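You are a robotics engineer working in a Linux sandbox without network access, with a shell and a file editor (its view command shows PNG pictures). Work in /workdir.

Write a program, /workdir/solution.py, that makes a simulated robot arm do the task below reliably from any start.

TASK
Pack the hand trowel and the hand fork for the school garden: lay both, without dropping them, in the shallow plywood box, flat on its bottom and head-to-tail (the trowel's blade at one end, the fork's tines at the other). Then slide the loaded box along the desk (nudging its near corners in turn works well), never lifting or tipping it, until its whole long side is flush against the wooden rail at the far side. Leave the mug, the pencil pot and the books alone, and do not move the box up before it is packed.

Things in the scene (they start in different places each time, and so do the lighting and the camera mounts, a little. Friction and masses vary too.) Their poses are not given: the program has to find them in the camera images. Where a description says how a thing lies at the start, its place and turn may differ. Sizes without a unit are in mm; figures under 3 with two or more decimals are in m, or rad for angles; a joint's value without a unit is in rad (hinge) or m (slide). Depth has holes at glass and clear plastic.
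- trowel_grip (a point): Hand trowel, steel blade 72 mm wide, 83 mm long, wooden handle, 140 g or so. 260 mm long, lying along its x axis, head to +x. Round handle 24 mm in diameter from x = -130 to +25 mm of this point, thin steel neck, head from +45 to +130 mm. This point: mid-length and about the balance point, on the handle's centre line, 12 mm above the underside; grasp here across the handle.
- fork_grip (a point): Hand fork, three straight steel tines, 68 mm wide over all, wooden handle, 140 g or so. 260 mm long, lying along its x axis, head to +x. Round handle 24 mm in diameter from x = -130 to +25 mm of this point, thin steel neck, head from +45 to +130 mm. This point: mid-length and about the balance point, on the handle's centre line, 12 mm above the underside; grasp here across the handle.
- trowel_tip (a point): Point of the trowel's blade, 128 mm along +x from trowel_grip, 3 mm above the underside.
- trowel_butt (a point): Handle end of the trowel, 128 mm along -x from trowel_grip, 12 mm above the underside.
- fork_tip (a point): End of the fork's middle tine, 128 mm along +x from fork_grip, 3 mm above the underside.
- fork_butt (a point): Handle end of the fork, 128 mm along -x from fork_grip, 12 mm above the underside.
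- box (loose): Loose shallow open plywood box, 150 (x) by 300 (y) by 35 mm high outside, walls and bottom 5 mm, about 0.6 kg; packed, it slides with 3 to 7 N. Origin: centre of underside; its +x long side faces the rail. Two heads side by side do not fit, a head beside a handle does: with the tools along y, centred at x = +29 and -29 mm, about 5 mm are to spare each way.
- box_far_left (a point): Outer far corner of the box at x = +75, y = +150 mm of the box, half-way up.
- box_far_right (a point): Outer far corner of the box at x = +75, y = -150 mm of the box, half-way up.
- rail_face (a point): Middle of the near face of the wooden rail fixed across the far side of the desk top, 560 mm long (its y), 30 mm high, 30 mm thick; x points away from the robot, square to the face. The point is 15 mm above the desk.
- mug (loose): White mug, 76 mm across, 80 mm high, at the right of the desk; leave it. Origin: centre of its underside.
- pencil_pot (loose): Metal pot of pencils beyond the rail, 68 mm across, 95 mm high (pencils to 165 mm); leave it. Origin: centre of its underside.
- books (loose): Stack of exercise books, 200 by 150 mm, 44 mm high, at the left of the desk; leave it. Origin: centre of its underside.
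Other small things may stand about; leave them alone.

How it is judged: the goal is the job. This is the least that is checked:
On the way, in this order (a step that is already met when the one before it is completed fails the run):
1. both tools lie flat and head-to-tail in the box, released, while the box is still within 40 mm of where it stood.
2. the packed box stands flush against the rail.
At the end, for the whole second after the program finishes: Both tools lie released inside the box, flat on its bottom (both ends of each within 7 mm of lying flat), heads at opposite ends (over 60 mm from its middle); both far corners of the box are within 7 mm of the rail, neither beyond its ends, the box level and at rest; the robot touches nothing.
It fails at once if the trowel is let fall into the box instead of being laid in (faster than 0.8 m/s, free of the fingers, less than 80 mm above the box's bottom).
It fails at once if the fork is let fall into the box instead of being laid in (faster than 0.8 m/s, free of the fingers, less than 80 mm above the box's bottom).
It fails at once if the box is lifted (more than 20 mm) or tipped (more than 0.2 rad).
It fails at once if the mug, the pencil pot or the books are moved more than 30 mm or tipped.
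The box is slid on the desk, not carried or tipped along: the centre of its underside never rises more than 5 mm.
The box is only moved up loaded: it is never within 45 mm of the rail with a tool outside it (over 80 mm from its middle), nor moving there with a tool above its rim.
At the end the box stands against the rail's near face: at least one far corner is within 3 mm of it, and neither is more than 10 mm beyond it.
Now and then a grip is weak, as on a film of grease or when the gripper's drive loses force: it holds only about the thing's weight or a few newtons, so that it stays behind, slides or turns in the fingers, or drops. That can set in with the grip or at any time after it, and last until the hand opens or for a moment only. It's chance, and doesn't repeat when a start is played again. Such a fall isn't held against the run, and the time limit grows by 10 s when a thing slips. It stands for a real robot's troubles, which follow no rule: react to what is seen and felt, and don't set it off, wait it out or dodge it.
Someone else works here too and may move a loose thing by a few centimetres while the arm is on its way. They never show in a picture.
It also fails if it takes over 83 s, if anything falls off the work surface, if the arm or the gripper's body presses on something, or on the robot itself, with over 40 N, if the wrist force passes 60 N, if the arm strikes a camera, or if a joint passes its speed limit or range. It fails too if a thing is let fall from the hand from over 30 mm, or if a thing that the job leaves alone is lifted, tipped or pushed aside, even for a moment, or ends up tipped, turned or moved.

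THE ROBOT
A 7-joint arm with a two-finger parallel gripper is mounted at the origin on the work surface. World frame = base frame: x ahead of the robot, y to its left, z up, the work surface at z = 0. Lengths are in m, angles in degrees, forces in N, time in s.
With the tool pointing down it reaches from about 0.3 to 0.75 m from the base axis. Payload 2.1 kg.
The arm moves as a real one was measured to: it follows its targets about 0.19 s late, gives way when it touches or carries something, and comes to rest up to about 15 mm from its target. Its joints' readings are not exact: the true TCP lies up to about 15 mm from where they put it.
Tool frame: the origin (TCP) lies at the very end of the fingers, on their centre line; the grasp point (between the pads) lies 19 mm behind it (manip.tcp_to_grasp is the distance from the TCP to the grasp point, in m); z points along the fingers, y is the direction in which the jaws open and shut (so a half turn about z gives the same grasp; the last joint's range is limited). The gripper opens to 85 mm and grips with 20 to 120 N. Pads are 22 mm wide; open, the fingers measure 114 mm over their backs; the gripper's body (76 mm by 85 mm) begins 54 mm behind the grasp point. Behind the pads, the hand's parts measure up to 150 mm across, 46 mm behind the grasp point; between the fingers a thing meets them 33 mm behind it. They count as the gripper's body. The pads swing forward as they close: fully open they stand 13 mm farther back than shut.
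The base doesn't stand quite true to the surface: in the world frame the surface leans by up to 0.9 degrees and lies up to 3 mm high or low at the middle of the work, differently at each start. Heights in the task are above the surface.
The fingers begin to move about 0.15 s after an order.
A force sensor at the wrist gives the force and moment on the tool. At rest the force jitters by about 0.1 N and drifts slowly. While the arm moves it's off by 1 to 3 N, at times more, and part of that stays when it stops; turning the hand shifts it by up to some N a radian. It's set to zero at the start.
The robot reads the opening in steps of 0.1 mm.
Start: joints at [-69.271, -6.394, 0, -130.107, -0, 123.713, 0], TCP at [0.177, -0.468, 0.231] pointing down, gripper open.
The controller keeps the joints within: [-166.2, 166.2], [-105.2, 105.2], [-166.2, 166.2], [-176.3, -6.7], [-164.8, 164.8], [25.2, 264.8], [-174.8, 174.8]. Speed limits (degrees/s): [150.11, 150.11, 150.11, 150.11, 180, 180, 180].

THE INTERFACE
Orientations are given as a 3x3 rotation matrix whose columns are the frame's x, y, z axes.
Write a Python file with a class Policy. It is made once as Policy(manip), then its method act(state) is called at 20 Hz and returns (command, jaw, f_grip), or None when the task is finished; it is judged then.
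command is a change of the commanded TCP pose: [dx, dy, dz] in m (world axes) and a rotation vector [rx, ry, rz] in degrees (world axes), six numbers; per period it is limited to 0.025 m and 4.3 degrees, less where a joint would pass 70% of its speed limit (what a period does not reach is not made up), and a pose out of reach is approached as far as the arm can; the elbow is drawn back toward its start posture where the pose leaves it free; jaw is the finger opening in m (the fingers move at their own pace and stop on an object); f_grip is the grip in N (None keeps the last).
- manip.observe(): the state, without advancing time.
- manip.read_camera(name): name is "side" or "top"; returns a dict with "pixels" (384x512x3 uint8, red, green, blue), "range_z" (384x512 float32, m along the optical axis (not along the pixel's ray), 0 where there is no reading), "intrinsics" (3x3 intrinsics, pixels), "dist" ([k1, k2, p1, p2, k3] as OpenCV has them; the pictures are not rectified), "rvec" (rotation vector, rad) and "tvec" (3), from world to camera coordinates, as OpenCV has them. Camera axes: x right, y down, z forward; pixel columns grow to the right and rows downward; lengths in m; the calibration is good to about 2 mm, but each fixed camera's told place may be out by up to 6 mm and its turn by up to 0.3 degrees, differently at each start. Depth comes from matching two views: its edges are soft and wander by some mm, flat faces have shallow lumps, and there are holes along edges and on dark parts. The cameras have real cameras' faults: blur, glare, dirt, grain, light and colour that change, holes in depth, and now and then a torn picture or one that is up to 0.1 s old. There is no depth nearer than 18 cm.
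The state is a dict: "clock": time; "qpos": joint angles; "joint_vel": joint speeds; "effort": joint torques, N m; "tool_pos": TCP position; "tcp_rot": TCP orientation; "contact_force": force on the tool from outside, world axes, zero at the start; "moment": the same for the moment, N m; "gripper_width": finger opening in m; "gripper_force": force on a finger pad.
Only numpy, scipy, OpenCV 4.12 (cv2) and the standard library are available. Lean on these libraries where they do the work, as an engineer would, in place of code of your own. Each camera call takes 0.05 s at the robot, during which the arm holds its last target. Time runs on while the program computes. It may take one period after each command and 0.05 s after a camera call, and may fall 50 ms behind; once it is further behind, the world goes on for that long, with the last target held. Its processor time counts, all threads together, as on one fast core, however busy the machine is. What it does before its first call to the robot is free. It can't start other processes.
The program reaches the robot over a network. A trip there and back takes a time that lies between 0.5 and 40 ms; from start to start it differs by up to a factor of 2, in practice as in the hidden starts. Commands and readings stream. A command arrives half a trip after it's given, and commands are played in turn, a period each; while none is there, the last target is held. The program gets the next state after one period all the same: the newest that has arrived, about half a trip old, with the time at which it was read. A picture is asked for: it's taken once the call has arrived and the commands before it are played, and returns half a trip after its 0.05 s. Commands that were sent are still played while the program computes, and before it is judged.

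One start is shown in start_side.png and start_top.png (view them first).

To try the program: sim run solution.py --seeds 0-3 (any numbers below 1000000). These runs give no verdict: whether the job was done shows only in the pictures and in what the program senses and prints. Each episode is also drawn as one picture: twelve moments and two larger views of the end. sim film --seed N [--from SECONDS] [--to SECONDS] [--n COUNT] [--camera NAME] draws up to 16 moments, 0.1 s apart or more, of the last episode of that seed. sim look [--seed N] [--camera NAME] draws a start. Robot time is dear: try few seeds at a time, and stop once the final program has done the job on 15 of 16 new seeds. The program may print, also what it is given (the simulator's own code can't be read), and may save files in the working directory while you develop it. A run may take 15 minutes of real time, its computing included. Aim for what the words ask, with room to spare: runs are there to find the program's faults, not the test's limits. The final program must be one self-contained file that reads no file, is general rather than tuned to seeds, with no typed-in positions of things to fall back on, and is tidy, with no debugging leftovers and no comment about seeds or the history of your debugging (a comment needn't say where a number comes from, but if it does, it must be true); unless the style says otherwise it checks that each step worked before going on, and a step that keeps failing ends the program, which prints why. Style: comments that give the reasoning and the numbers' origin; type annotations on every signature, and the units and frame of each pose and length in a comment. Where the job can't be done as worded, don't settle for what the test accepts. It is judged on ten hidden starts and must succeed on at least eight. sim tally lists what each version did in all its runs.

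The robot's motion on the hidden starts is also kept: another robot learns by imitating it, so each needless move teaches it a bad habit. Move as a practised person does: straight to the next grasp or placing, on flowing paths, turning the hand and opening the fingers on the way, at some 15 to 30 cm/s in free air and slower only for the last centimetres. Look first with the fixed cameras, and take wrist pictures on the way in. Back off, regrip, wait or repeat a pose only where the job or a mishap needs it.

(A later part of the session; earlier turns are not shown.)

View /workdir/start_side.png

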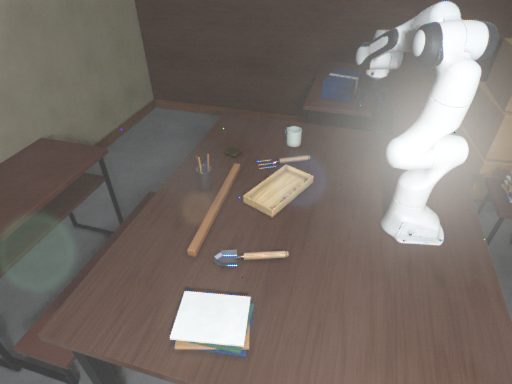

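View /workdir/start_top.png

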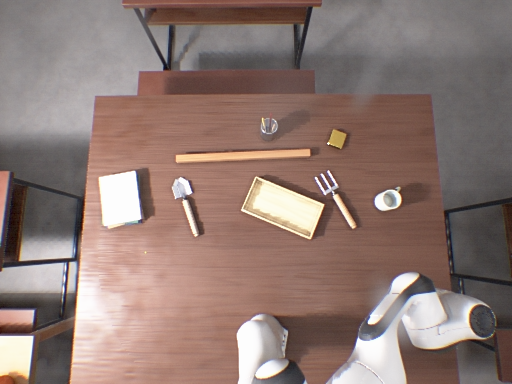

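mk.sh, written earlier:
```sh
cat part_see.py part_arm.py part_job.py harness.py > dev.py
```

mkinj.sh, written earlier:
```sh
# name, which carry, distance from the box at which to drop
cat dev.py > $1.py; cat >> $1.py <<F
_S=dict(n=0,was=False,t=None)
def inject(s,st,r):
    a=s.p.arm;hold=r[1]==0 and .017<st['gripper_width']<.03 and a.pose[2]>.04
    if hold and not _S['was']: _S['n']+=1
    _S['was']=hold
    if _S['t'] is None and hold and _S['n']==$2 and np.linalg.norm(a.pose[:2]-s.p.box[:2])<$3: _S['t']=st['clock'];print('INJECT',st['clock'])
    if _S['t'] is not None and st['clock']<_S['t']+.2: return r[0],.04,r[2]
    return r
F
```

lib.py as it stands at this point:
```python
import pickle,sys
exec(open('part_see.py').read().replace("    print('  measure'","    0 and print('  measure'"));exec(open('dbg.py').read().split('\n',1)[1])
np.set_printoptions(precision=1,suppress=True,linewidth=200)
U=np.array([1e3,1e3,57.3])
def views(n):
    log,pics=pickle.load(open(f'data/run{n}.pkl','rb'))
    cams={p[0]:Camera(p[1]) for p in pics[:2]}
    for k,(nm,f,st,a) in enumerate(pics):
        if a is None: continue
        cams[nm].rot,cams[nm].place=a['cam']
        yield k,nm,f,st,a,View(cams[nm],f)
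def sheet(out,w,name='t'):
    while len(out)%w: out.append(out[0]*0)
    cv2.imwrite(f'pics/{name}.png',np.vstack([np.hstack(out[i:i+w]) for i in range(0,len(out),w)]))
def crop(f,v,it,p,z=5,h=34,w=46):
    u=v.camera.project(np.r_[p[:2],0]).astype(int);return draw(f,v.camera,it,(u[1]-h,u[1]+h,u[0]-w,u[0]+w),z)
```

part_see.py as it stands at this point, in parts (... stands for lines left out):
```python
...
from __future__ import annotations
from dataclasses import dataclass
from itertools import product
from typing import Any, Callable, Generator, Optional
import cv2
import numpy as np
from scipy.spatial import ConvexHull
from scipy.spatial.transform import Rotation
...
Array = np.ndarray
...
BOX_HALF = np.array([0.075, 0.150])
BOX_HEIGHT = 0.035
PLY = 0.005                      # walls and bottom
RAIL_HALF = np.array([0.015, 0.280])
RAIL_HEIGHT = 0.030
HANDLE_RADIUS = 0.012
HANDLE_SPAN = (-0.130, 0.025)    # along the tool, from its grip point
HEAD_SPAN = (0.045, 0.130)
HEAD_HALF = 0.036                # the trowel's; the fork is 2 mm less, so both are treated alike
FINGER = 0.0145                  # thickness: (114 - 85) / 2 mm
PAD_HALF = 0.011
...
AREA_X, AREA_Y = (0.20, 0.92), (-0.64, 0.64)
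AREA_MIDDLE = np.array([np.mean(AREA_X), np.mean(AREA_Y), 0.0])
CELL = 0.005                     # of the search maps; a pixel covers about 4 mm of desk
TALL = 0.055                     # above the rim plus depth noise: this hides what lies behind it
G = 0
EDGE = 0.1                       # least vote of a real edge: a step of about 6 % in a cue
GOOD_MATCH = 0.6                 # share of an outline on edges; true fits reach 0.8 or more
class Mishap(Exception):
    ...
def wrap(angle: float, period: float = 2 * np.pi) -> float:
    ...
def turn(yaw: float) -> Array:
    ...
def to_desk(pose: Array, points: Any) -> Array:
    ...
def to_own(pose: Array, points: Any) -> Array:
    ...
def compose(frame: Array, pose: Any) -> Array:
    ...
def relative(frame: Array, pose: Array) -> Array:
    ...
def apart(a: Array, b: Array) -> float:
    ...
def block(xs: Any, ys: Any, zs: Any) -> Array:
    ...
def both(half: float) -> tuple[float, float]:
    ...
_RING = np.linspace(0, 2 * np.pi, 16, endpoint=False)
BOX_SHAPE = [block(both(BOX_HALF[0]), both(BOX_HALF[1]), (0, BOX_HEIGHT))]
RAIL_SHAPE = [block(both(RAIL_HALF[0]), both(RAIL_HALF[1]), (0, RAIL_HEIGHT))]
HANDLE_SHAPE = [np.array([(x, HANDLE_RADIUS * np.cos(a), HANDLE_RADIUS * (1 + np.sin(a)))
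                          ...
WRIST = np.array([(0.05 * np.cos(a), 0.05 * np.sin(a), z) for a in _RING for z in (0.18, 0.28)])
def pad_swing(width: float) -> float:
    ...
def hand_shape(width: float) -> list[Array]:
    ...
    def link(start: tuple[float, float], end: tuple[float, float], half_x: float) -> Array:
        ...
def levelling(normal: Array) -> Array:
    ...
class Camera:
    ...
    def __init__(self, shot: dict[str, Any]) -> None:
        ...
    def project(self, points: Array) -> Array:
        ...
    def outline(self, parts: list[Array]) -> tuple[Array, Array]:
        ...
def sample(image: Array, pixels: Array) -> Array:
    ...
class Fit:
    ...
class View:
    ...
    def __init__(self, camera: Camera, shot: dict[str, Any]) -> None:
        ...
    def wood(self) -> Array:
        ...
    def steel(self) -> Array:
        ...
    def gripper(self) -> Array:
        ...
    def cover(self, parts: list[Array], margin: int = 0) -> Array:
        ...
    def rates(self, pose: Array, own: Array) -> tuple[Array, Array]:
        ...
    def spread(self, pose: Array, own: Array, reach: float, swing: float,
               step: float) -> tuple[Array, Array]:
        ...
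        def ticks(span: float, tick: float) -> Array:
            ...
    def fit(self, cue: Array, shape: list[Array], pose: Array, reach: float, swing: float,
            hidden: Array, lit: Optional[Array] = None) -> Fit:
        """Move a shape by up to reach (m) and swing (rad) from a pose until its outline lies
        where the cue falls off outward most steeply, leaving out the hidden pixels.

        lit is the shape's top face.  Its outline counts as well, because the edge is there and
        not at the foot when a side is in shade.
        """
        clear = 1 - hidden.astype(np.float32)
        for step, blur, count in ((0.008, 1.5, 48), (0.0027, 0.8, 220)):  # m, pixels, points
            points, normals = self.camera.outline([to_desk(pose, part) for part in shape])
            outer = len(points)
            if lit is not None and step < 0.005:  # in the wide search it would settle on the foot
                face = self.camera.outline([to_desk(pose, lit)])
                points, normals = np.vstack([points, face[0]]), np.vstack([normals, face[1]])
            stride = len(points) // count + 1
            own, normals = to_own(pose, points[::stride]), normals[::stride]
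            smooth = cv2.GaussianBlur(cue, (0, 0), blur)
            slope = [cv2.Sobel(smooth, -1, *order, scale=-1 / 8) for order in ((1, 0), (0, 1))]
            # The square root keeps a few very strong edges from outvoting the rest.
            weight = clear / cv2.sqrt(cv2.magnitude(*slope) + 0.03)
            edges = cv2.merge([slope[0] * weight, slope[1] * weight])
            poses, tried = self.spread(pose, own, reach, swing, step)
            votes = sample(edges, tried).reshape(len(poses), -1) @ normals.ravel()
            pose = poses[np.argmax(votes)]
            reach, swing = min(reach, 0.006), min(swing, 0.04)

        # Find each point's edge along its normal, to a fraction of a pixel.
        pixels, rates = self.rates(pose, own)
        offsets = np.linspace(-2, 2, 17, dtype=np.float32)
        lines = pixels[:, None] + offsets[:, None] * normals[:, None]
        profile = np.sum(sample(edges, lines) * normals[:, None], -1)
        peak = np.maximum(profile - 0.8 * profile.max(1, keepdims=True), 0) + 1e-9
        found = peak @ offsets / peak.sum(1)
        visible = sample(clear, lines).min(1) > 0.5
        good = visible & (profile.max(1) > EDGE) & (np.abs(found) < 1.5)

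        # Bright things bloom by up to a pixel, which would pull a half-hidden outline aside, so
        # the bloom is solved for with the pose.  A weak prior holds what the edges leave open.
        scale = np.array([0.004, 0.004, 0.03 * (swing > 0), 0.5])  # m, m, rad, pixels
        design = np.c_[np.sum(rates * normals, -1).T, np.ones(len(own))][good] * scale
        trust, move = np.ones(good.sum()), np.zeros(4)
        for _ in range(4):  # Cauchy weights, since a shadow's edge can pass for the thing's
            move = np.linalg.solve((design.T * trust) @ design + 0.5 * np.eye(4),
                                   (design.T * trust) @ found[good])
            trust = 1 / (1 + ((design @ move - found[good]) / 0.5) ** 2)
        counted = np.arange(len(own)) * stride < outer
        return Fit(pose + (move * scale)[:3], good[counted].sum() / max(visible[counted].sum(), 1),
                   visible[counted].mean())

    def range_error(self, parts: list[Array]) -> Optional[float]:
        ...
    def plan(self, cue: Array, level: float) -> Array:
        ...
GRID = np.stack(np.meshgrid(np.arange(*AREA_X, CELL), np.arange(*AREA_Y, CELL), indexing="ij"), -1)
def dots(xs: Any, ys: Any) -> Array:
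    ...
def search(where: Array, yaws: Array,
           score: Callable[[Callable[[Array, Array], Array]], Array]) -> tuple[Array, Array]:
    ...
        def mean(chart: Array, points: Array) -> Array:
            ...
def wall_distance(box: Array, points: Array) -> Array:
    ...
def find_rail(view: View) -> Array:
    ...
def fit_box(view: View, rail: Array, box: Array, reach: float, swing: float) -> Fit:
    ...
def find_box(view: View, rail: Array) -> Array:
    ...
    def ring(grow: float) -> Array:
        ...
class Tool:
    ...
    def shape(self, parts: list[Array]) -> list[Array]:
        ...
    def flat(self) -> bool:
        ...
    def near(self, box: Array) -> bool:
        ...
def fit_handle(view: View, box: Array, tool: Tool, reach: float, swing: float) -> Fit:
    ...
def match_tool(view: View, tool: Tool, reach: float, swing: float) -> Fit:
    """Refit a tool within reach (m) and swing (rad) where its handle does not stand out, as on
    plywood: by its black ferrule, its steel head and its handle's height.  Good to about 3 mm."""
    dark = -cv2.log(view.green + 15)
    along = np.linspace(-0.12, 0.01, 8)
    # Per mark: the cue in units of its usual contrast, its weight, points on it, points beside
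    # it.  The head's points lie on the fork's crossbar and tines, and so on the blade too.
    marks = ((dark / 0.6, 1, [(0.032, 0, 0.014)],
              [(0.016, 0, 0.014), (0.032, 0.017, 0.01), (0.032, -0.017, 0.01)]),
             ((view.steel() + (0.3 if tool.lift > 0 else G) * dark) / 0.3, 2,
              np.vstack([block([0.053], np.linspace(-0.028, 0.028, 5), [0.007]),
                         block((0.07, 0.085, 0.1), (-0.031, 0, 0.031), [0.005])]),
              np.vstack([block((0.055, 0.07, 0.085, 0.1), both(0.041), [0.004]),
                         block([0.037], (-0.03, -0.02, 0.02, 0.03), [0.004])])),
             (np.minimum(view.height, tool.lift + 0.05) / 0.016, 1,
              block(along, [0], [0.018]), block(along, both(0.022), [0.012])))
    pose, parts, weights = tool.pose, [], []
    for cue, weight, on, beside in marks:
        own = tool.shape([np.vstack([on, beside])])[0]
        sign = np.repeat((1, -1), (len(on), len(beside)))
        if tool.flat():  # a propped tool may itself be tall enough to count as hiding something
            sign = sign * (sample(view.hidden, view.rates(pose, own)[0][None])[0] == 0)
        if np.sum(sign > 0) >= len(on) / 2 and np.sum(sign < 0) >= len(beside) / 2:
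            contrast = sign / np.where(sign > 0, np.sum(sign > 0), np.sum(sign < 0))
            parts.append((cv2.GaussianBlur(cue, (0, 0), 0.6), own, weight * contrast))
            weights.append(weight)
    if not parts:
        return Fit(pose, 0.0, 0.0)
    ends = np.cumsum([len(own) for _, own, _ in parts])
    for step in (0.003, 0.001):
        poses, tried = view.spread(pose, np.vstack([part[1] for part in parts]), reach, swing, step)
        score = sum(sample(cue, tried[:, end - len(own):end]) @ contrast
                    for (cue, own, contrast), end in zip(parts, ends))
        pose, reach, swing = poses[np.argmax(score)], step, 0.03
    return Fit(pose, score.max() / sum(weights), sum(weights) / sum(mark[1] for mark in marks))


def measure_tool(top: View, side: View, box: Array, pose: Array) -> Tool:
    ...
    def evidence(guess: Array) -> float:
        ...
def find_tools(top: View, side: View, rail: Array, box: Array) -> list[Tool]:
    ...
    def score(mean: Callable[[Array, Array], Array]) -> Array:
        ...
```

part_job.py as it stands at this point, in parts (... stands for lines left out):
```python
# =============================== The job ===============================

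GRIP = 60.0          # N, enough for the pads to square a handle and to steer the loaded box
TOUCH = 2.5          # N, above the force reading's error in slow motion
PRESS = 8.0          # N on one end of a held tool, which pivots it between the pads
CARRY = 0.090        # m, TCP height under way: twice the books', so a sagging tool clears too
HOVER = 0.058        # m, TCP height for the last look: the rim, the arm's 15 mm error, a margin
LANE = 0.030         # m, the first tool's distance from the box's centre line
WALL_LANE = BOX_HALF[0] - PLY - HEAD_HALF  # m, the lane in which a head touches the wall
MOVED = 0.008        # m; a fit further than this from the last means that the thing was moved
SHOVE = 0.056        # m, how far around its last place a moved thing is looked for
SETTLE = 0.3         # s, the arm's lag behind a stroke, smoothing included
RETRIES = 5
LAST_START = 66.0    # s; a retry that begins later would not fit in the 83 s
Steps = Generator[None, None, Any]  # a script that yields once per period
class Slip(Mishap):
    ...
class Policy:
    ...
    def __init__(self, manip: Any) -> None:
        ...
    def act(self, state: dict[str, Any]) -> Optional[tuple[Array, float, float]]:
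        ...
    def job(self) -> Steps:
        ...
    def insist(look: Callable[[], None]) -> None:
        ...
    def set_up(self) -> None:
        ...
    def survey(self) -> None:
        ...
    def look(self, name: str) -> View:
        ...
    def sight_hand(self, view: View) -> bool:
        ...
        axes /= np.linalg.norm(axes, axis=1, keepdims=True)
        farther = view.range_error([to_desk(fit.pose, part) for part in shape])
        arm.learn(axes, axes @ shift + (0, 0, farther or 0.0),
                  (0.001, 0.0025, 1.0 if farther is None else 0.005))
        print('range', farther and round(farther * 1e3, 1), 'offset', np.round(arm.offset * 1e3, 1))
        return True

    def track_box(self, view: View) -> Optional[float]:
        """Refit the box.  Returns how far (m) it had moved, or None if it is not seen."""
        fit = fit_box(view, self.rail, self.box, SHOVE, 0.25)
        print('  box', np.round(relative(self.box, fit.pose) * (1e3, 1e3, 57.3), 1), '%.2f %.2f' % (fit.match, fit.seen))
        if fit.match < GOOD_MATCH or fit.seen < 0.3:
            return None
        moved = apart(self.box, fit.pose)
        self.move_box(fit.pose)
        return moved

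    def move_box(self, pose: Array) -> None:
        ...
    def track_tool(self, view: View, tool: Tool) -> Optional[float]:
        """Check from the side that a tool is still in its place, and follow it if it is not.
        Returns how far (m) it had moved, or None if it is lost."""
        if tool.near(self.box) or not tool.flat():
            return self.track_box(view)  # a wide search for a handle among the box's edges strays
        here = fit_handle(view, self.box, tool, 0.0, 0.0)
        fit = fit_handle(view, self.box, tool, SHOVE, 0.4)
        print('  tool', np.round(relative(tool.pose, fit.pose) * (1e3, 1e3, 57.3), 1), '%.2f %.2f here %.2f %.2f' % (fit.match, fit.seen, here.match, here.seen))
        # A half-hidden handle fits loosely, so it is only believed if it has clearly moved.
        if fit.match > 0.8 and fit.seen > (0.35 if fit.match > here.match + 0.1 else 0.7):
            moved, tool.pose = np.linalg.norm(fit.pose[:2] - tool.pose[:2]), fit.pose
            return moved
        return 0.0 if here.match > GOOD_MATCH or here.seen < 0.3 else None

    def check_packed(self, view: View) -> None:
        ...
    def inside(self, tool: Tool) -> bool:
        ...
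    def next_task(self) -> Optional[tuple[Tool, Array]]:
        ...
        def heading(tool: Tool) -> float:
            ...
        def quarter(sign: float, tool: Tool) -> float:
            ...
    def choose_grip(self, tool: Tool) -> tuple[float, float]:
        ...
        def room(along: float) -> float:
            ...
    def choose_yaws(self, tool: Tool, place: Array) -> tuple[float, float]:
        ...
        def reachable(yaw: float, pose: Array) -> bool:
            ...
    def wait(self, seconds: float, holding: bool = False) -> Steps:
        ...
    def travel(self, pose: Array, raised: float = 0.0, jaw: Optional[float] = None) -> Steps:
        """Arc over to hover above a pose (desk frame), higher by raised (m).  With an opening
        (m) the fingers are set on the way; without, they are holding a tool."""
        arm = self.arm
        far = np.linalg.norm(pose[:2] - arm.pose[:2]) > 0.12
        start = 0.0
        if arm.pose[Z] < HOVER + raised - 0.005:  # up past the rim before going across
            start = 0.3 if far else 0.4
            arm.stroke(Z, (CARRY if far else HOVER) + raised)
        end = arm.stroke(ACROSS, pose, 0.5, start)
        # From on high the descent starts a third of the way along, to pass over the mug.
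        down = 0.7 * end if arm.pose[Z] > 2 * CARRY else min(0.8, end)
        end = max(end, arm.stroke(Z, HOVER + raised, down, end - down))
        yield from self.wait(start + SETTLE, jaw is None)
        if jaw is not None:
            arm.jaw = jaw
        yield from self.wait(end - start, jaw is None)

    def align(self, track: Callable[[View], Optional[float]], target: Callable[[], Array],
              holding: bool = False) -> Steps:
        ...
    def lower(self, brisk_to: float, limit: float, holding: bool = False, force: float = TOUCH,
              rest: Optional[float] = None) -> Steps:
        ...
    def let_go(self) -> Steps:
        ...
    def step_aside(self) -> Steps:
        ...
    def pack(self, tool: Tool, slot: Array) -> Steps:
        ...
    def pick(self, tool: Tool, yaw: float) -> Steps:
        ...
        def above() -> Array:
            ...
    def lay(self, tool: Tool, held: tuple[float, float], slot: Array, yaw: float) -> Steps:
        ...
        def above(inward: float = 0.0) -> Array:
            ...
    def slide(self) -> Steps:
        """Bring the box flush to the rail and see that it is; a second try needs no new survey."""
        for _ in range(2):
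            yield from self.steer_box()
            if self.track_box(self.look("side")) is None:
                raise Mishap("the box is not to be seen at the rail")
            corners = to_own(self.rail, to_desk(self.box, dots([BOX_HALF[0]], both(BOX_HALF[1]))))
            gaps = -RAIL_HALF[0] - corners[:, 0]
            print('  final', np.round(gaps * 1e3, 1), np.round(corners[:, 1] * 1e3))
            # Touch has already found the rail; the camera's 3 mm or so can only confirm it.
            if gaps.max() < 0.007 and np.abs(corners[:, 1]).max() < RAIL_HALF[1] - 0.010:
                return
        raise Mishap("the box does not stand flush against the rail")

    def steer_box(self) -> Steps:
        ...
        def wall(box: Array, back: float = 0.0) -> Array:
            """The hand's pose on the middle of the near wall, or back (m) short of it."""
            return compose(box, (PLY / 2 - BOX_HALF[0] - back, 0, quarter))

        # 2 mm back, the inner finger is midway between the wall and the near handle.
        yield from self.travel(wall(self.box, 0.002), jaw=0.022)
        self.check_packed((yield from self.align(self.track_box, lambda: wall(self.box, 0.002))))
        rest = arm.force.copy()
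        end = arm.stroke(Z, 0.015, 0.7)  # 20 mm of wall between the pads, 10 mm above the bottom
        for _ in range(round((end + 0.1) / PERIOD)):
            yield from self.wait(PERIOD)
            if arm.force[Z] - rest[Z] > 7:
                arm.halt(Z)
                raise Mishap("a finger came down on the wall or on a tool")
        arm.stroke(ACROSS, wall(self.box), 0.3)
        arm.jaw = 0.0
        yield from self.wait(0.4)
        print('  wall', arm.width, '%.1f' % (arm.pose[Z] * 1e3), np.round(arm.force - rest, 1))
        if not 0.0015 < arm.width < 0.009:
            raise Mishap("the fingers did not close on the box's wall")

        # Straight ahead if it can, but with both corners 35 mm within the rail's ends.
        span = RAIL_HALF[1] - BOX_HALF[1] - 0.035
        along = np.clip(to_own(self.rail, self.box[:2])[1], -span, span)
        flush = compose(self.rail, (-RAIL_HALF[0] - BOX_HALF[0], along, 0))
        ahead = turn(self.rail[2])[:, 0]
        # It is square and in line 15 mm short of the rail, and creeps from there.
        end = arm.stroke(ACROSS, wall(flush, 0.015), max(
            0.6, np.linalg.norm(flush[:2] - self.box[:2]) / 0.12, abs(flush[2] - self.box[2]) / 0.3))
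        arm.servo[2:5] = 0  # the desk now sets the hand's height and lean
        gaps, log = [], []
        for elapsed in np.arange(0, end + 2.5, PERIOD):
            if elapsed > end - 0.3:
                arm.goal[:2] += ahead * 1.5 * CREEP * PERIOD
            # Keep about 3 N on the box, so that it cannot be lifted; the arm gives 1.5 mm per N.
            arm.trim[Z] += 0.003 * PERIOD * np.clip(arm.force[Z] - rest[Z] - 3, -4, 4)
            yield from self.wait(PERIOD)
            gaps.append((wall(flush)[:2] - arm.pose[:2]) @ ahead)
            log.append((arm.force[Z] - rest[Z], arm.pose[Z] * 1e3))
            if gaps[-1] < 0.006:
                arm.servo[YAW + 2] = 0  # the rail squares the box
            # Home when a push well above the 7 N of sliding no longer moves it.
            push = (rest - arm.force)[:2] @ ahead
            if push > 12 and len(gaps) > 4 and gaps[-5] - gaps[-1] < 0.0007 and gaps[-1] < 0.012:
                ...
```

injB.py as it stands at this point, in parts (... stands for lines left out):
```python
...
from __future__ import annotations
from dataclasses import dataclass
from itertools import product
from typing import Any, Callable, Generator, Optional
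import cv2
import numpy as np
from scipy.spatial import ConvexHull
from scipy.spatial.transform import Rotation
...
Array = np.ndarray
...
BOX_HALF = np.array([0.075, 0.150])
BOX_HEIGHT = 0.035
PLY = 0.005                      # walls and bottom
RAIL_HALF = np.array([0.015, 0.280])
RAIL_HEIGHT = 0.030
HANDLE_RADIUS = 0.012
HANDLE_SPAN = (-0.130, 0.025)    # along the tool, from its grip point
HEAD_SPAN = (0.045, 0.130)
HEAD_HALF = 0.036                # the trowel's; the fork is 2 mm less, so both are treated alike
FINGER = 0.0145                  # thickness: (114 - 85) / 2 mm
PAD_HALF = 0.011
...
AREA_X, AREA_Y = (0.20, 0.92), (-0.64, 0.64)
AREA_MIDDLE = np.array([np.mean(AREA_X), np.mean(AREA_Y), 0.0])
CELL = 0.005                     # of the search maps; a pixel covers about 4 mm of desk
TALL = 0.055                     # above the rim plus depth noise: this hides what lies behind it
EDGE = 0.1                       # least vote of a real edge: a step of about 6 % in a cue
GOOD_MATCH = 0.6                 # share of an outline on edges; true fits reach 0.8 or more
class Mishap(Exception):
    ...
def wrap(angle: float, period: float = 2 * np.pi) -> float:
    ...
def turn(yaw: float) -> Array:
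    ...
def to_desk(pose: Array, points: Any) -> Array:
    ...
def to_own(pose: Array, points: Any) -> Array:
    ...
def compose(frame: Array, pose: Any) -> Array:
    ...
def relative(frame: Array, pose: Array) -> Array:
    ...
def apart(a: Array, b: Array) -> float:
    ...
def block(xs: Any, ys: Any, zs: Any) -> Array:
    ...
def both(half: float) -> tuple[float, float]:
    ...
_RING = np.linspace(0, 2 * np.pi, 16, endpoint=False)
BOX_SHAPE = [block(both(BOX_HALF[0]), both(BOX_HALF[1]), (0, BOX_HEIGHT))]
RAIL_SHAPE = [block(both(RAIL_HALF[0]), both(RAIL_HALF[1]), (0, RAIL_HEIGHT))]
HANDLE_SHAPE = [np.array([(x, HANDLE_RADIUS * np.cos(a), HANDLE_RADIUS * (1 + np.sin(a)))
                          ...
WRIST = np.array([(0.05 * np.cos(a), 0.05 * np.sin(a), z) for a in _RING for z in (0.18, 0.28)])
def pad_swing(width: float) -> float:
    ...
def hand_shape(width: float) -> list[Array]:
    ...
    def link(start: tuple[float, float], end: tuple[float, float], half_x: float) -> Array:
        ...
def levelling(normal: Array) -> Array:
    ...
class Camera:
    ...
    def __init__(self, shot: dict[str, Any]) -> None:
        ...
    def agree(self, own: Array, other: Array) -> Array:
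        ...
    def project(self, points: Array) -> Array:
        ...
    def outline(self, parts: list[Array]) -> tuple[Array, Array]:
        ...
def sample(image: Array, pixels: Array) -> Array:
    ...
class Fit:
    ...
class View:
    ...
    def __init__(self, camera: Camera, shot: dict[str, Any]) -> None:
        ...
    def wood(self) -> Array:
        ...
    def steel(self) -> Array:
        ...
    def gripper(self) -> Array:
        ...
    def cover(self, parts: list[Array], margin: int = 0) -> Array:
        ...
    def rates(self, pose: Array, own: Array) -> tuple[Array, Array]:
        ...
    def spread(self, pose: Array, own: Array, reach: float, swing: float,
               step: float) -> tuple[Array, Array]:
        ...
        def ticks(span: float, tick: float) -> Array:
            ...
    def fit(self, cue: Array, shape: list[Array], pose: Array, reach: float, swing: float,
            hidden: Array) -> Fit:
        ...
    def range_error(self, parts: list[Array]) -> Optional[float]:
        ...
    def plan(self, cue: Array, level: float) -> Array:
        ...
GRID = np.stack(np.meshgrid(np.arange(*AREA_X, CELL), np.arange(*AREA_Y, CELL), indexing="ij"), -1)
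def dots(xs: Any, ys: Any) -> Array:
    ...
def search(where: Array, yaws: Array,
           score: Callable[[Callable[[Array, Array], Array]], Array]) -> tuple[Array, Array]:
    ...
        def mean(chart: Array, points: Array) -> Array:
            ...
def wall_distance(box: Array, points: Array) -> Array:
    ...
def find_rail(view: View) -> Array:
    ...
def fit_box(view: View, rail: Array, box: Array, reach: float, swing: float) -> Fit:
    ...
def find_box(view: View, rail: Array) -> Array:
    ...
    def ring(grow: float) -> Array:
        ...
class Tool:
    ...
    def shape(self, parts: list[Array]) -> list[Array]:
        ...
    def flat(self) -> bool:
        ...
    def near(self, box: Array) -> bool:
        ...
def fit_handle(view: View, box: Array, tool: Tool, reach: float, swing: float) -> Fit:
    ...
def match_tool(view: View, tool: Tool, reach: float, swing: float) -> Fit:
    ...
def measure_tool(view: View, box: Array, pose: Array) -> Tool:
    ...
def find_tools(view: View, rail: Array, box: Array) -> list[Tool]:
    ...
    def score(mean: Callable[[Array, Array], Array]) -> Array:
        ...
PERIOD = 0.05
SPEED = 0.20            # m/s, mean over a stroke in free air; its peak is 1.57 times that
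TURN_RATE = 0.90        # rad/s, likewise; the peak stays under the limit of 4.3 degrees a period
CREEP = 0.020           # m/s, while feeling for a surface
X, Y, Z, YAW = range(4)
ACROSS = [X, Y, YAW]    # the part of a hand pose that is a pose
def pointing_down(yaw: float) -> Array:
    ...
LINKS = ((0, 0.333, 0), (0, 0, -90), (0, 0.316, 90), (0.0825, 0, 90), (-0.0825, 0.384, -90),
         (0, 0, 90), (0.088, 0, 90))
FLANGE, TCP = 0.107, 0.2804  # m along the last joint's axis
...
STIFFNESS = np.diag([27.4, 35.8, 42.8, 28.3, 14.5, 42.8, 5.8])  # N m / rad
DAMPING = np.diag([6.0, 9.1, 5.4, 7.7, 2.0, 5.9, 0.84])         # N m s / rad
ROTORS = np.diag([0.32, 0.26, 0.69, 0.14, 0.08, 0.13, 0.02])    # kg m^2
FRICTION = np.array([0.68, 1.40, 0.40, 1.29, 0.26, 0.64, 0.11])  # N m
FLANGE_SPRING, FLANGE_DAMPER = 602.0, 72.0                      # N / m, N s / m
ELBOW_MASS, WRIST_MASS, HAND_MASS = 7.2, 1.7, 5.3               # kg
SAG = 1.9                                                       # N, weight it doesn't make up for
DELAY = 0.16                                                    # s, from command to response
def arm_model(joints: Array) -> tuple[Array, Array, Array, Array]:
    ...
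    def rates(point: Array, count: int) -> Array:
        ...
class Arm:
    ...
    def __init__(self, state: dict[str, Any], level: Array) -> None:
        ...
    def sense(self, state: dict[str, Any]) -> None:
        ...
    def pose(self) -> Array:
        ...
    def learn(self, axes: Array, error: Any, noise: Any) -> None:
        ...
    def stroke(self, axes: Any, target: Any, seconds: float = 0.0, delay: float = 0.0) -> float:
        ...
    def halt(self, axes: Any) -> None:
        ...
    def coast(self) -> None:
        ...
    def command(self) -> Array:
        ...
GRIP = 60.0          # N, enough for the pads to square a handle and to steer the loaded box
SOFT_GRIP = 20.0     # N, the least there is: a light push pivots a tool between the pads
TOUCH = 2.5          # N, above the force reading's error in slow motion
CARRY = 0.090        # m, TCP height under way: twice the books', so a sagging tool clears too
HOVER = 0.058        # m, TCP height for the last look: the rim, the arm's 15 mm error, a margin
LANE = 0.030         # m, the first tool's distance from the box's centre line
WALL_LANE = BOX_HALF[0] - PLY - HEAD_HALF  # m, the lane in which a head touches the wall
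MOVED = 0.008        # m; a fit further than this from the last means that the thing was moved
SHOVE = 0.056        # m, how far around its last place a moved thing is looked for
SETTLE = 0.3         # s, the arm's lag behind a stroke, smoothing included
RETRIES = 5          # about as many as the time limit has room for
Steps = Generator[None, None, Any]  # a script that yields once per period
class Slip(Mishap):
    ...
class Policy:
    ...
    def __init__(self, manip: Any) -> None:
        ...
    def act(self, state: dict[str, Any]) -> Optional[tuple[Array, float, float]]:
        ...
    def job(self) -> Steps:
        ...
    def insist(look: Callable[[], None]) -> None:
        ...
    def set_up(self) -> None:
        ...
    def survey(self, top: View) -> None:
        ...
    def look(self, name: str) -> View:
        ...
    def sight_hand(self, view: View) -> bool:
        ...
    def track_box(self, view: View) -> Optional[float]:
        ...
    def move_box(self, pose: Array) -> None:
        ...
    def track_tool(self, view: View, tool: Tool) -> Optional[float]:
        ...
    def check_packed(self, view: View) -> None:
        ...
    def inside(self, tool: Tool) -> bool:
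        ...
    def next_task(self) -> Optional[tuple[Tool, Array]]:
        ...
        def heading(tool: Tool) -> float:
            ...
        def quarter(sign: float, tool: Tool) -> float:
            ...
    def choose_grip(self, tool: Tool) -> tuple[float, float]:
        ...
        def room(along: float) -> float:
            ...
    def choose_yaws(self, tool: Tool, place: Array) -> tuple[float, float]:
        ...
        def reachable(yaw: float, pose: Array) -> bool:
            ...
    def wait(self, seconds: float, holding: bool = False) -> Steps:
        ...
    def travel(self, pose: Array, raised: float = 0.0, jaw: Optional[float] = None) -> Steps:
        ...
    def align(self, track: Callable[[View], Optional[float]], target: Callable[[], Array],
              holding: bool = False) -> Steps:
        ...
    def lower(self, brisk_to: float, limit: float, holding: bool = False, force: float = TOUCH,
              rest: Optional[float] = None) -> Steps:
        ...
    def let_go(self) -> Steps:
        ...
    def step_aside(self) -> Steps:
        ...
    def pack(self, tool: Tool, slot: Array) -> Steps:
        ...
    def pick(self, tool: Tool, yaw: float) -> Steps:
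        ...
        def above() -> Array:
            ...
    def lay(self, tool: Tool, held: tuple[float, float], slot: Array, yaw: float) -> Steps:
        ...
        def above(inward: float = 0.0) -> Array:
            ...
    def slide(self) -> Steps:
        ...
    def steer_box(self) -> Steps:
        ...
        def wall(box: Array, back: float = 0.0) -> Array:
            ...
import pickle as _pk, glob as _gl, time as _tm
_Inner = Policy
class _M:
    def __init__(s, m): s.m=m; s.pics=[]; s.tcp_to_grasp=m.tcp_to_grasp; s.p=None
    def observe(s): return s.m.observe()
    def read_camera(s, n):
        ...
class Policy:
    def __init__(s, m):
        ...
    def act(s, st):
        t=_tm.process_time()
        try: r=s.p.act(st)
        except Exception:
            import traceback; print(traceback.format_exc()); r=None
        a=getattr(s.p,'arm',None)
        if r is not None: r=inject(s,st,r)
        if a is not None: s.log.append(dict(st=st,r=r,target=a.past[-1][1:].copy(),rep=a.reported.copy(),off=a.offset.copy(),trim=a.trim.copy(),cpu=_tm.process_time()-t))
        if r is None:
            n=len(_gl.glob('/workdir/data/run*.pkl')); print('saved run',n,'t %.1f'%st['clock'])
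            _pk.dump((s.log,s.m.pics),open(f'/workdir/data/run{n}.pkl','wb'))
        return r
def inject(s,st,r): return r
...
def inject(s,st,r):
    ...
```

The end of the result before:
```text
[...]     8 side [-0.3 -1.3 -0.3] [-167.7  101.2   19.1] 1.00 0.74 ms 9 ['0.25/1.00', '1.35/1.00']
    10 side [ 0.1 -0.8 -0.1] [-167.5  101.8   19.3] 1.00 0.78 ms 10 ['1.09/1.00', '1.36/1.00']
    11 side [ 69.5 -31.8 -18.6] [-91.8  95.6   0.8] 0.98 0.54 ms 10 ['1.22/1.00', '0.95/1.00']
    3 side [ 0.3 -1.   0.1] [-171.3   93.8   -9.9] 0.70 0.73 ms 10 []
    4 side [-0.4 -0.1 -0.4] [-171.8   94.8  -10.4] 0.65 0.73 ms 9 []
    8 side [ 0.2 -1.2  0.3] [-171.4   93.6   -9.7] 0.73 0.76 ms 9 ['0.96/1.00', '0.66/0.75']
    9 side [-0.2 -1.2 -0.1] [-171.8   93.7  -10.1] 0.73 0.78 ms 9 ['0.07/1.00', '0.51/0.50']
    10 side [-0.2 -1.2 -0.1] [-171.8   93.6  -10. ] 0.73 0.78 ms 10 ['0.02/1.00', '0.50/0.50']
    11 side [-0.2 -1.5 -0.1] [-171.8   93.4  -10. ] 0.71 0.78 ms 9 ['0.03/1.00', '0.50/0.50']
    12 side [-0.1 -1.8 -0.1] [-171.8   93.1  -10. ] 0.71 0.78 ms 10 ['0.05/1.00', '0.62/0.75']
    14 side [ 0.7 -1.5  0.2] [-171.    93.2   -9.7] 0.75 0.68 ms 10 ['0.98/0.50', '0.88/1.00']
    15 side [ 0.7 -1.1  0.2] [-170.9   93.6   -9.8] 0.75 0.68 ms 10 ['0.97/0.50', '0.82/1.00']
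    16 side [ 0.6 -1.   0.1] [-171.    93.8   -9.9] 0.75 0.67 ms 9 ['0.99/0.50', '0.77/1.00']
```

```bash
cd /workdir; python - <<'E'
def rep(s,a,b):
    assert a in s,a
    return s.replace(a,b)
s=open('part_see.py').read()
s=rep(s,"G = 0\n","")
s=rep(s,"(view.steel() + (0.3 if tool.lift > 0 else G) * dark) / 0.3, 2,","steel / 0.3, 2,")
s=rep(s,"""    along = np.linspace(-0.12, 0.01, 8)
""","""    # Steel is darker than the plywood but lighter than the desk.
    steel = view.steel() + (0.3 if tool.lift > 0 else -0.3) * dark
    along = np.linspace(-0.12, 0.01, 8)
""")
s=rep(s,'''        counted = np.arange(len(own)) * stride < outer
        return Fit(pose + (move * scale)[:3], good[counted].sum() / max(visible[counted].sum(), 1),
                   visible[counted].mean())''','''        whole = np.arange(len(own)) * stride < outer
        match = max(good[part].sum() / max(visible[part].sum(), 1) for part in (whole, ~whole))
        return Fit(pose + (move * scale)[:3], match, visible[whole].mean())''')
open('part_see.py','w').write(s)
s=open('part_job.py').read()
s=rep(s,'''    def track_box(self, view: View) -> Optional[float]:
        """Refit the box.  Returns how far (m) it had moved, or None if it is not seen."""''','''    def track_box(self, view: View, seen: float = 0.3) -> Optional[float]:
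        """Refit the box if a share seen of it shows.  Returns how far (m) it had moved, or None."""''')
s=rep(s,"or fit.seen < 0.3:\n            return None","or fit.seen < seen:\n            return None")
s=rep(s,"""        here = fit_handle(""","""        self.track_box(view, 0.7)  # it may have been moved into the fingers' way
        here = fit_handle(""")
s=rep(s,"""        end = max(end, arm.stroke(Z, HOVER + raised, down, end - down))
""","""        end = max(end, arm.stroke(Z, HOVER + raised + DRIFT, down, end - down))
        arm.stroke(Z, HOVER + raised, 0.8, end - 0.15)  # keep sinking while the camera looks
""")
s=rep(s,"arm.stroke(Z, (CARRY if far else HOVER) + raised)","arm.stroke(Z, (CARRY if far else HOVER + DRIFT) + raised)")
s=rep(s,"HOVER = 0.058        # m, TCP height for the last look: the rim, the arm's 15 mm error, a margin\n","HOVER = 0.052        # m, TCP height after the last look: the rim plus the arm's 15 mm error\nDRIFT = 0.010        # m, sunk during that look, too slowly for an old picture to matter\n")
s=rep(s,"""            # Touch has already found the rail; the camera's 3 mm or so can only confirm it.
            if gaps.max() < 0.007 and np.abs(corners[:, 1]).max() < RAIL_HALF[1] - 0.010:
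""","""            # Touch has already found the rail.  The camera, good to 3 mm and 2 degrees with the
            # hand in the way, shows that the box has stayed there and within the rail's ends.
            if (gaps.mean() < 0.006 and gaps.max() < 0.010
                    and np.abs(corners[:, 1]).max() < RAIL_HALF[1] - 0.010):
""")
s=rep(s,"gaps[-1] < 0.012:","gaps[-1] < 0.010:")
open('part_job.py','w').write(s)
E
cat > t15.py <<'E'
import pickle,sys,numpy as np
np.set_printoptions(precision=1,suppress=True,linewidth=200)
for n in sys.argv[1:]:
    log,pics=pickle.load(open(f'data/run{n}.pkl','rb'));lv=pics[-1][3]['level']
    L=[l for l in log if .002<l['st']['gripper_width']<.006 and l['st']['gripper_force']>20]
    T=np.array([(lv@l['st']['tcp_rot'])[:2,2]*57.3 for l in L]);z=np.array([l['rep'][2] for l in L])*1e3
    t=np.array([l['st']['clock'] for l in log]);P=np.array([l['st']['tool_pos'] for l in log]);v=np.linalg.norm(np.diff(P,axis=0),axis=1)/np.maximum(np.diff(t),1e-3)
    print(n,'tilt',T.min(0),T.max(0),'rise %.1f'%(z.max()-z[0]),'vmax %.2f still %.1f s of %.1f'%(v.max(),np.diff(t)[v<.01].sum(),t[-1]))
E
python t15.py 4 5 6 7 8 9 10; sh mk.sh; sh mkinj.sh injA 1 .06; sh mkinj.sh injB 2 .2; sim run injA.py --seeds 11-12; sim run injB.py --seeds 13-14
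```

```text
4 tilt [-2.1 -0.2] [0.3 0.1] rise 0.6 vmax 0.37 still 4.6 s of 23.1
5 tilt [-1.8 -0.3] [0.3 0.1] rise 0.8 vmax 0.36 still 5.2 s of 24.1
6 tilt [-2.2 -0. ] [0.3 0.1] rise 0.1 vmax 0.36 still 4.2 s of 21.6
7 tilt [-2.5 -0.3] [ 0.4 -0. ] rise 0.9 vmax 0.41 still 5.6 s of 28.2
8 tilt [-1.7 -0.3] [0.4 0.1] rise 1.2 vmax 0.35 still 5.4 s of 31.1
9 tilt [-2.1 -0.4] [0.4 0. ] rise 1.9 vmax 0.36 still 5.6 s of 36.2
10 tilt [-2.2  0.1] [0.1 0.7] rise 0.8 vmax 0.36 still 6.4 s of 37.0
seed 11: ran (32.5 s, 0.54 s of it while the program computed)
  peaks (forces smoothed over 0.04 s; joint_speed as a share of its limit): {'wrist_N': 14.55, 'joint_speed': 0.53}
  printed:
      ends 1.37 0.71
      measure [ 0.8 -1.6] 0.0
      ends 1.06 0.64
      measure [-0.7 -0.3] 0.0
      hand [8.2 2.1] match 0.94 range 0.6 offset [ 8.1  1.5 -0.3]
      box [ 0.1 -0.2  0. ] 0.81 1.00
      tool [-1.  -0.4  2.3] 1.00 0.87 here 1.00 0.87
      touch True 1.1 at [-3.   0.1] jaw 0.05349999999999999
      width 0.021942
    INJECT 6.1
      hand [-4.8 -3.8] match 0.71 range 4.5 offset [ 4.  -3.3 -1.7]
      box [-0.7 -0.6 -0.5] 0.75 0.79
    At 6.7 s: the tool slipped out of the fingers.
      ends 1.16 0.89
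      measure [5.2 4.9] 0.005
      ends 1.26 0.73
      measure [ 0.5 -1.6] 0.0
      hand [ 1.5 -2.8] match 0.93 range -4.5 offset [ 4.9 -3.4 -0.4]
      box [-0.7 -1.6 -0.3] 0.76 0.78
      touch True 0.9 at [-3.4 -0.5] jaw 0.0495
      width 0.021942
      hand [-1.2  1.9] match 0.91 range 3.6 offset [ 4.5 -3.8 -1.3]
      box [ 0.2 -0.1  0.1] 0.72 0.76
      touch True -0.3 at [ 0.3  0.6 -0.2] [0.03       0.         1.57079633]
      hand [-3.5  1.6] match 0.88 range -0.9 offset [ 1.5 -2.8 -1.3]
      box [-1.5 -0.5  0.9] 0.76 0.52
      tool [0.4 0.2 0.1] 1.00 0.83 here 1.00 0.83
      touch True 1.3 at [-2.3 -0.5] jaw 0.05349999999999999
      packed [29.4  0.4 89.8] [28.7  3.3 89.8] 0.59 1.00
      width 0.021942
      hand [ 1.9 -1.5] match 0.82 range -3.4 offset [ 3.1 -3.2 -1.9]
      box [-0.  -0.3  0.2] 0.72 0.76
      touch True -1.4 at [-0.8  0.8 -0. ] [-0.02655187  0.         -1.57079633]
      hand [-0.9 -2.7] match 0.83 range -0.4 offset [ 2.5 -3.8 -1. ]
      box [-0. -0. -0.] 0.76 0.66
      packed [-25.9   1.1 -90. ] [-29.8  -4.  -93.3] 1.05 0.50
      wall 0.003392 17.0 [-3.8  0.6  6.4]
      home gap 2.6 push 12.1 yaw -0.4 fz,z [-0.3 17. ] [ 6.8 17.7]
      box [0.1 1.9 1.3] 0.88 0.64
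      final [-3.4  3.3] [-53. 247.]
    Done: both tools are packed and the box stands against the rail.
    saved run 12 t 31.1
seed 12: ran (34.48 s, 0.69 s of it while the program computed)
  peaks (forces smoothed over 0.04 s; joint_speed as a share of its limit): {'wrist_N': 13.5, 'joint_speed': 0.56}
  printed:
      ends 1.92 0.71
      measure [-1.3  0.6] 0.0
      ends 2.38 1.03
      measure [-0.3 -0.2] 0.0
      hand [ 2.1 14.8] match 0.90 range 10.9 offset [ 4.1  5.2 -5.2]
      box [ 0.2 -0.1  0.1] 0.97 1.00
      tool [ 3.2 -1.5  1.6] 1.00 0.87 here 0.97 0.87
      touch True 1.1 at [-3.6 -0.6] jaw 0.05349999999999999
      width 0.021942
    INJECT 6.825
    At 7.4 s: the tool slipped out of the fingers.
      ends 2.32 1.05
      measure [0. 0.] 0.0
      ends 1.61 0.9
      measure [4.3 5.6] 0.005
      hand [-4.5  2. ] match 0.83 range 0.6 offset [ 0.1  5.8 -6.6]
      box [ 0.8 -0.2  0.9] 0.94 0.77
      touch True -0.5 at [-2.1 -0.2] jaw 0.05349999999999999
      width 0.022048
      hand [-0.8 -4. ] match 0.85 range -3.8 offset [-0.9  4.8 -6. ]
      box [-1.7  0.5 -0.5] 0.99 0.71
      touch True -0.1 at [ 0.2 -0.2  0.5] [ 0.03        0.         -1.57079633]
      hand [-1.2 -4.4] match 0.75 range -4.8 offset [-2.7  2.5 -5. ]
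      box [39.8 15.1 14.9] 1.00 0.01
      tool [-4.9 -2.8  0.1] 1.00 0.87 here 0.94 0.85
      touch True 1.1 at [-2.5 -0.3] jaw 0.05349999999999999
      packed [ 29.8  -0.2 -89.5] [ 28.3   2.6 -90.9] 0.84 1.00
      width 0.021942
      hand [2.5 0.6] match 0.81 range -1.6 offset [-0.4  3.2 -5.7]
      box [ 2.3 -0.3  0.7] 1.00 0.75
      touch True -0.1 at [ 1.1 -0.9 -0.3] [-0.02664596  0.          1.57079633]
      hand [-0.9  2.3] match 0.88 range 4.6 offset [-0.6  3.4 -6. ]
      box [-0.3 -0.1  0.1] 0.97 0.67
      packed [-25.8   1.1  89.7] [-33.3   4.   86.5] 0.76 0.75
      wall 0.003286 18.1 [-4.5 -1.4  5.1]
      home gap 1.4 push 12.3 yaw -0.2 fz,z [-0.1 18.1] [ 5.5 18.7]
      box [-1.1  2.3  1.7] 0.90 0.55
      final [-3.3  5.6] [-172.  128.]
    Done: both tools are packed and the box stands against the rail.
    saved run 13 t 33.1
seed 11 drawn, picture: /workdir/pics/film_24_11.png
seed 12 drawn, picture: /workdir/pics/film_24_12.png
2 run
seed 13: ran (54.47 s, 1.02 s of it while the program computed)
  peaks (forces smoothed over 0.04 s; joint_speed as a share of its limit): {'wrist_N': 14.8, 'joint_speed': 0.6}; upsets: ['trowel was moved 32 mm at 9.4 s']
  printed:
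      ends 1.98 0.68
      measure [ 0.6 -2.7] 0.0
      ends 1.81 0.87
      measure [0.4 0.1] 0.0
      hand [-2.1 11.1] match 0.93 range 8.3 offset [-1.   3.4 -3.8]
      box [ 0.1  0.1 -0. ] 1.00 1.00
      tool [-0.1 -0.6 -0. ] 1.00 0.89 here 1.00 0.89
      touch True 1.4 at [-3.5 -0.4] jaw 0.05349999999999999
      width 0.021942
      hand [-3.8 -3.7] match 0.98 range -4.5 offset [-4.9  1.2 -4.5]
      box [ 0.2  0.  -0.1] 1.00 0.77
      touch True -0.3 at [ 0.6 -0.1  0.6] [ 0.03        0.         -1.57079633]
      hand [-0.9 -3.7] match 0.73 range -4.3 offset [-6.5 -0.5 -3.7]
      box [-1.  -0.9  0.1] 1.00 0.65
      tool [-16.6 -27.7  -0.5] 1.00 0.86 here 0.00 0.87
      hand [-1.5  1.8] match 0.90 range 0.0 offset [-7.2  0.2 -3.7]
      box [-0.8 -0.9  0.2] 1.00 0.62
      tool [-0.1  1.1  0.7] 1.00 0.77 here 1.00 0.77
      touch True 1.0 at [-3.3 -0.8] jaw 0.05349999999999999
      packed [ 29.9  -0.5 -89.5] [ 28.9   1.5 -89.5] 0.79 1.00
      width 0.021942
    INJECT 14.625
    At 15.2 s: the tool slipped out of the fingers.
      ends 1.57 0.77
      measure [21.8  5.5] 0.005
      ends 1.28 1.24
      measure [17.8 -0.6] 0.005
      hand [ 1.4 -1.4] match 0.86 range -6.0 offset [-6.3  1.7 -2.8]
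      box [-0.2  0.3  0.2] 0.94 0.73
      touch True 8.9 at [-63.3  -0.4] jaw 0.03
      width 0.021518
      hand [0.1 0.7] match 0.93 range 0.4 offset [-6.2  1.9 -2.9]
      box [-0.3  0.8 -0.6] 1.00 0.72
      early 18.854802975097694
      touch True 17.7 at [-0.9 -3.2 -0.5] [0.03       0.         1.57079633]
    At 26.7 s: the tool did not come to lie on the box's bottom.
      ends 1.5 0.82
      measure [24.9 10.2] 0.005
      ends 0.75 0.74
      measure [19.8 24.9] 0.0
      hand [-0.1  3.6] match 0.94 range 4.7 offset [-5.5  2.4 -4.4]
      box [0.2 0.7 0. ] 0.93 0.82
      touch True 10.3 at [-3.4  0.4] jaw 0.03
      width 0.021094
      hand [-0.1 -0.3] match 0.96 range 1.0 offset [-5.5  2.  -4.5]
      box [-1.3 -0.1 -0.3] 1.00 0.70
      early 25.48274856254058
      touch True 25.2 at [ 0.4 -0.6 -0. ] [0.03       0.         1.57079633]
    At 37.1 s: the tool did not come to lie on the box's bottom.
      ends 1.82 0.89
      measure [10.8 15.2] 0.005
      ends 1.28 0.87
      measure [7.  3.9] 0.005
      hand [ 0.2 -2.6] match 0.88 range -3.3 offset [-5.7  1.6 -3.4]
      box [ 0.2 -0.3 -0.1] 1.00 0.77
      touch True 7.0 at [-3.2  0.4] jaw 0.03
      width 0.021624
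      hand [0.4 1.2] match 0.89 range 0.3 offset [-5.4  2.1 -3.5]
      box [-0.   0.2  0. ] 1.00 0.75
      touch True 0.5 at [ 0.5  0.9 -0.1] [-0.02545773  0.          1.57079633]
      hand [-0.2 -1.7] match 0.98 range -0.6 offset [-5.6  1.7 -3.4]
      box [ 0.5 -0.1  0.2] 1.00 0.73
      packed [-26.3   0.5  89.9] [-35.3  -1.7  86.7] 1.07 0.75
      wall 0.003392 17.4 [-2.6 -0.3  3.8]
      home gap 1.5 push 12.1 yaw -0.1 fz,z [ 0.4 17.4] [ 6.8 18. ]
      box [0.1 2.3 1.3] 0.94 0.59
      final [-3.5  3.3] [-121.  179.]
    Done: both tools are packed and the box stands against the rail.
    saved run 15 t 53.0
seed 14: ran (36.13 s, 0.72 s of it while the program computed)
  peaks (forces smoothed over 0.04 s; joint_speed as a share of its limit): {'wrist_N': 14.24, 'joint_speed': 0.34}
  printed:
      ends 1.62 0.63
      measure [ 0.9 -2.7] 0.0
      ends 1.96 0.89
      measure [-0.8 -1.5] 0.0
      hand [ 1.2 18.7] match 0.92 range 14.4 offset [ 3.7  6.1 -6.8]
      box [0. 0. 0.] 0.98 1.00
      tool [2.7 0.2 0.2] 1.00 0.67 here 1.00 0.69
      touch True -2.5 at [-3.5 -1. ] jaw 0.0455
      width 0.021942
      hand [-3.3 -1.2] match 0.91 range -5.6 offset [ 0.2  8.  -4. ]
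      box [-0.2 -1.3 -0.2] 1.00 0.70
      touch True 0.0 at [-0.7 -0.5 -0.5] [0.03       0.         1.57079633]
      hand [-3.2 -5.4] match 0.79 range -0.6 offset [-3.2  3.9 -3.7]
      box [-19.4  -4.5  -6.3] 1.00 0.11
      tool [ 8.3 -2.4  0.5] 1.00 0.81 here 0.87 0.87
      hand [ 0.7 -0.7] match 0.77 range 0.1 offset [-2.9  3.6 -3.7]
      box [-43.7   2.6 -11.8] 0.67 0.03
      tool [ 0.  -0.  -0.1] 1.00 0.83 here 1.00 0.83
      touch True 1.7 at [-3.3  0.2] jaw 0.05349999999999999
      packed [30.5 -0.7 89.5] [28.8  4.  89.5] 0.73 1.00
      width 0.021942
    INJECT 16.0667
    At 16.6 s: the tool slipped out of the fingers.
      ends 0.89 0.19
      measure [31.  47.4] 0.005
      ends 1.52 0.68
      measure [7.1 3.9] 0.005
      hand [0.5 2.7] match 0.90 range 1.4 offset [-1.9  4.6 -5.7]
      box [ 1.5 -2.8  0.2] 1.00 0.38
      touch False 3.9 at [-62.6   0.2] jaw 0.0315
      width 0.021836
      hand [ 0.9 -0.6] match 0.94 range -3.2 offset [-1.5  5.3 -5.1]
      box [-1.2  1.8 -0.3] 1.00 0.71
      touch True 0.0 at [ 0.8 -1.1 -0.2] [-0.02628131  0.         -1.57079633]
      hand [1.8 2.7] match 0.91 range 2.3 offset [-0.1  5.7 -5.6]
      box [-0.  -0.2  0.1] 1.00 0.78
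      packed [-25.1   0.8 -90.2] [-19.   -3.1 -86.9] 0.85 1.00
      wall 0.003286 17.1 [-4.3  0.6  5. ]
      home gap 0.8 push 12.0 yaw -0.1 fz,z [-0.1 17.1] [ 5.8 17.7]
      box [-0.6  1.5  0.2] 0.92 0.73
      final [0.2 1. ] [-238.   62.]
    Done: both tools are packed and the box stands against the rail.
    saved run 14 t 34.6
seed 13 drawn, picture: /workdir/pics/film_26_13.png
seed 14 drawn, picture: /workdir/pics/film_26_14.png
2 run
```

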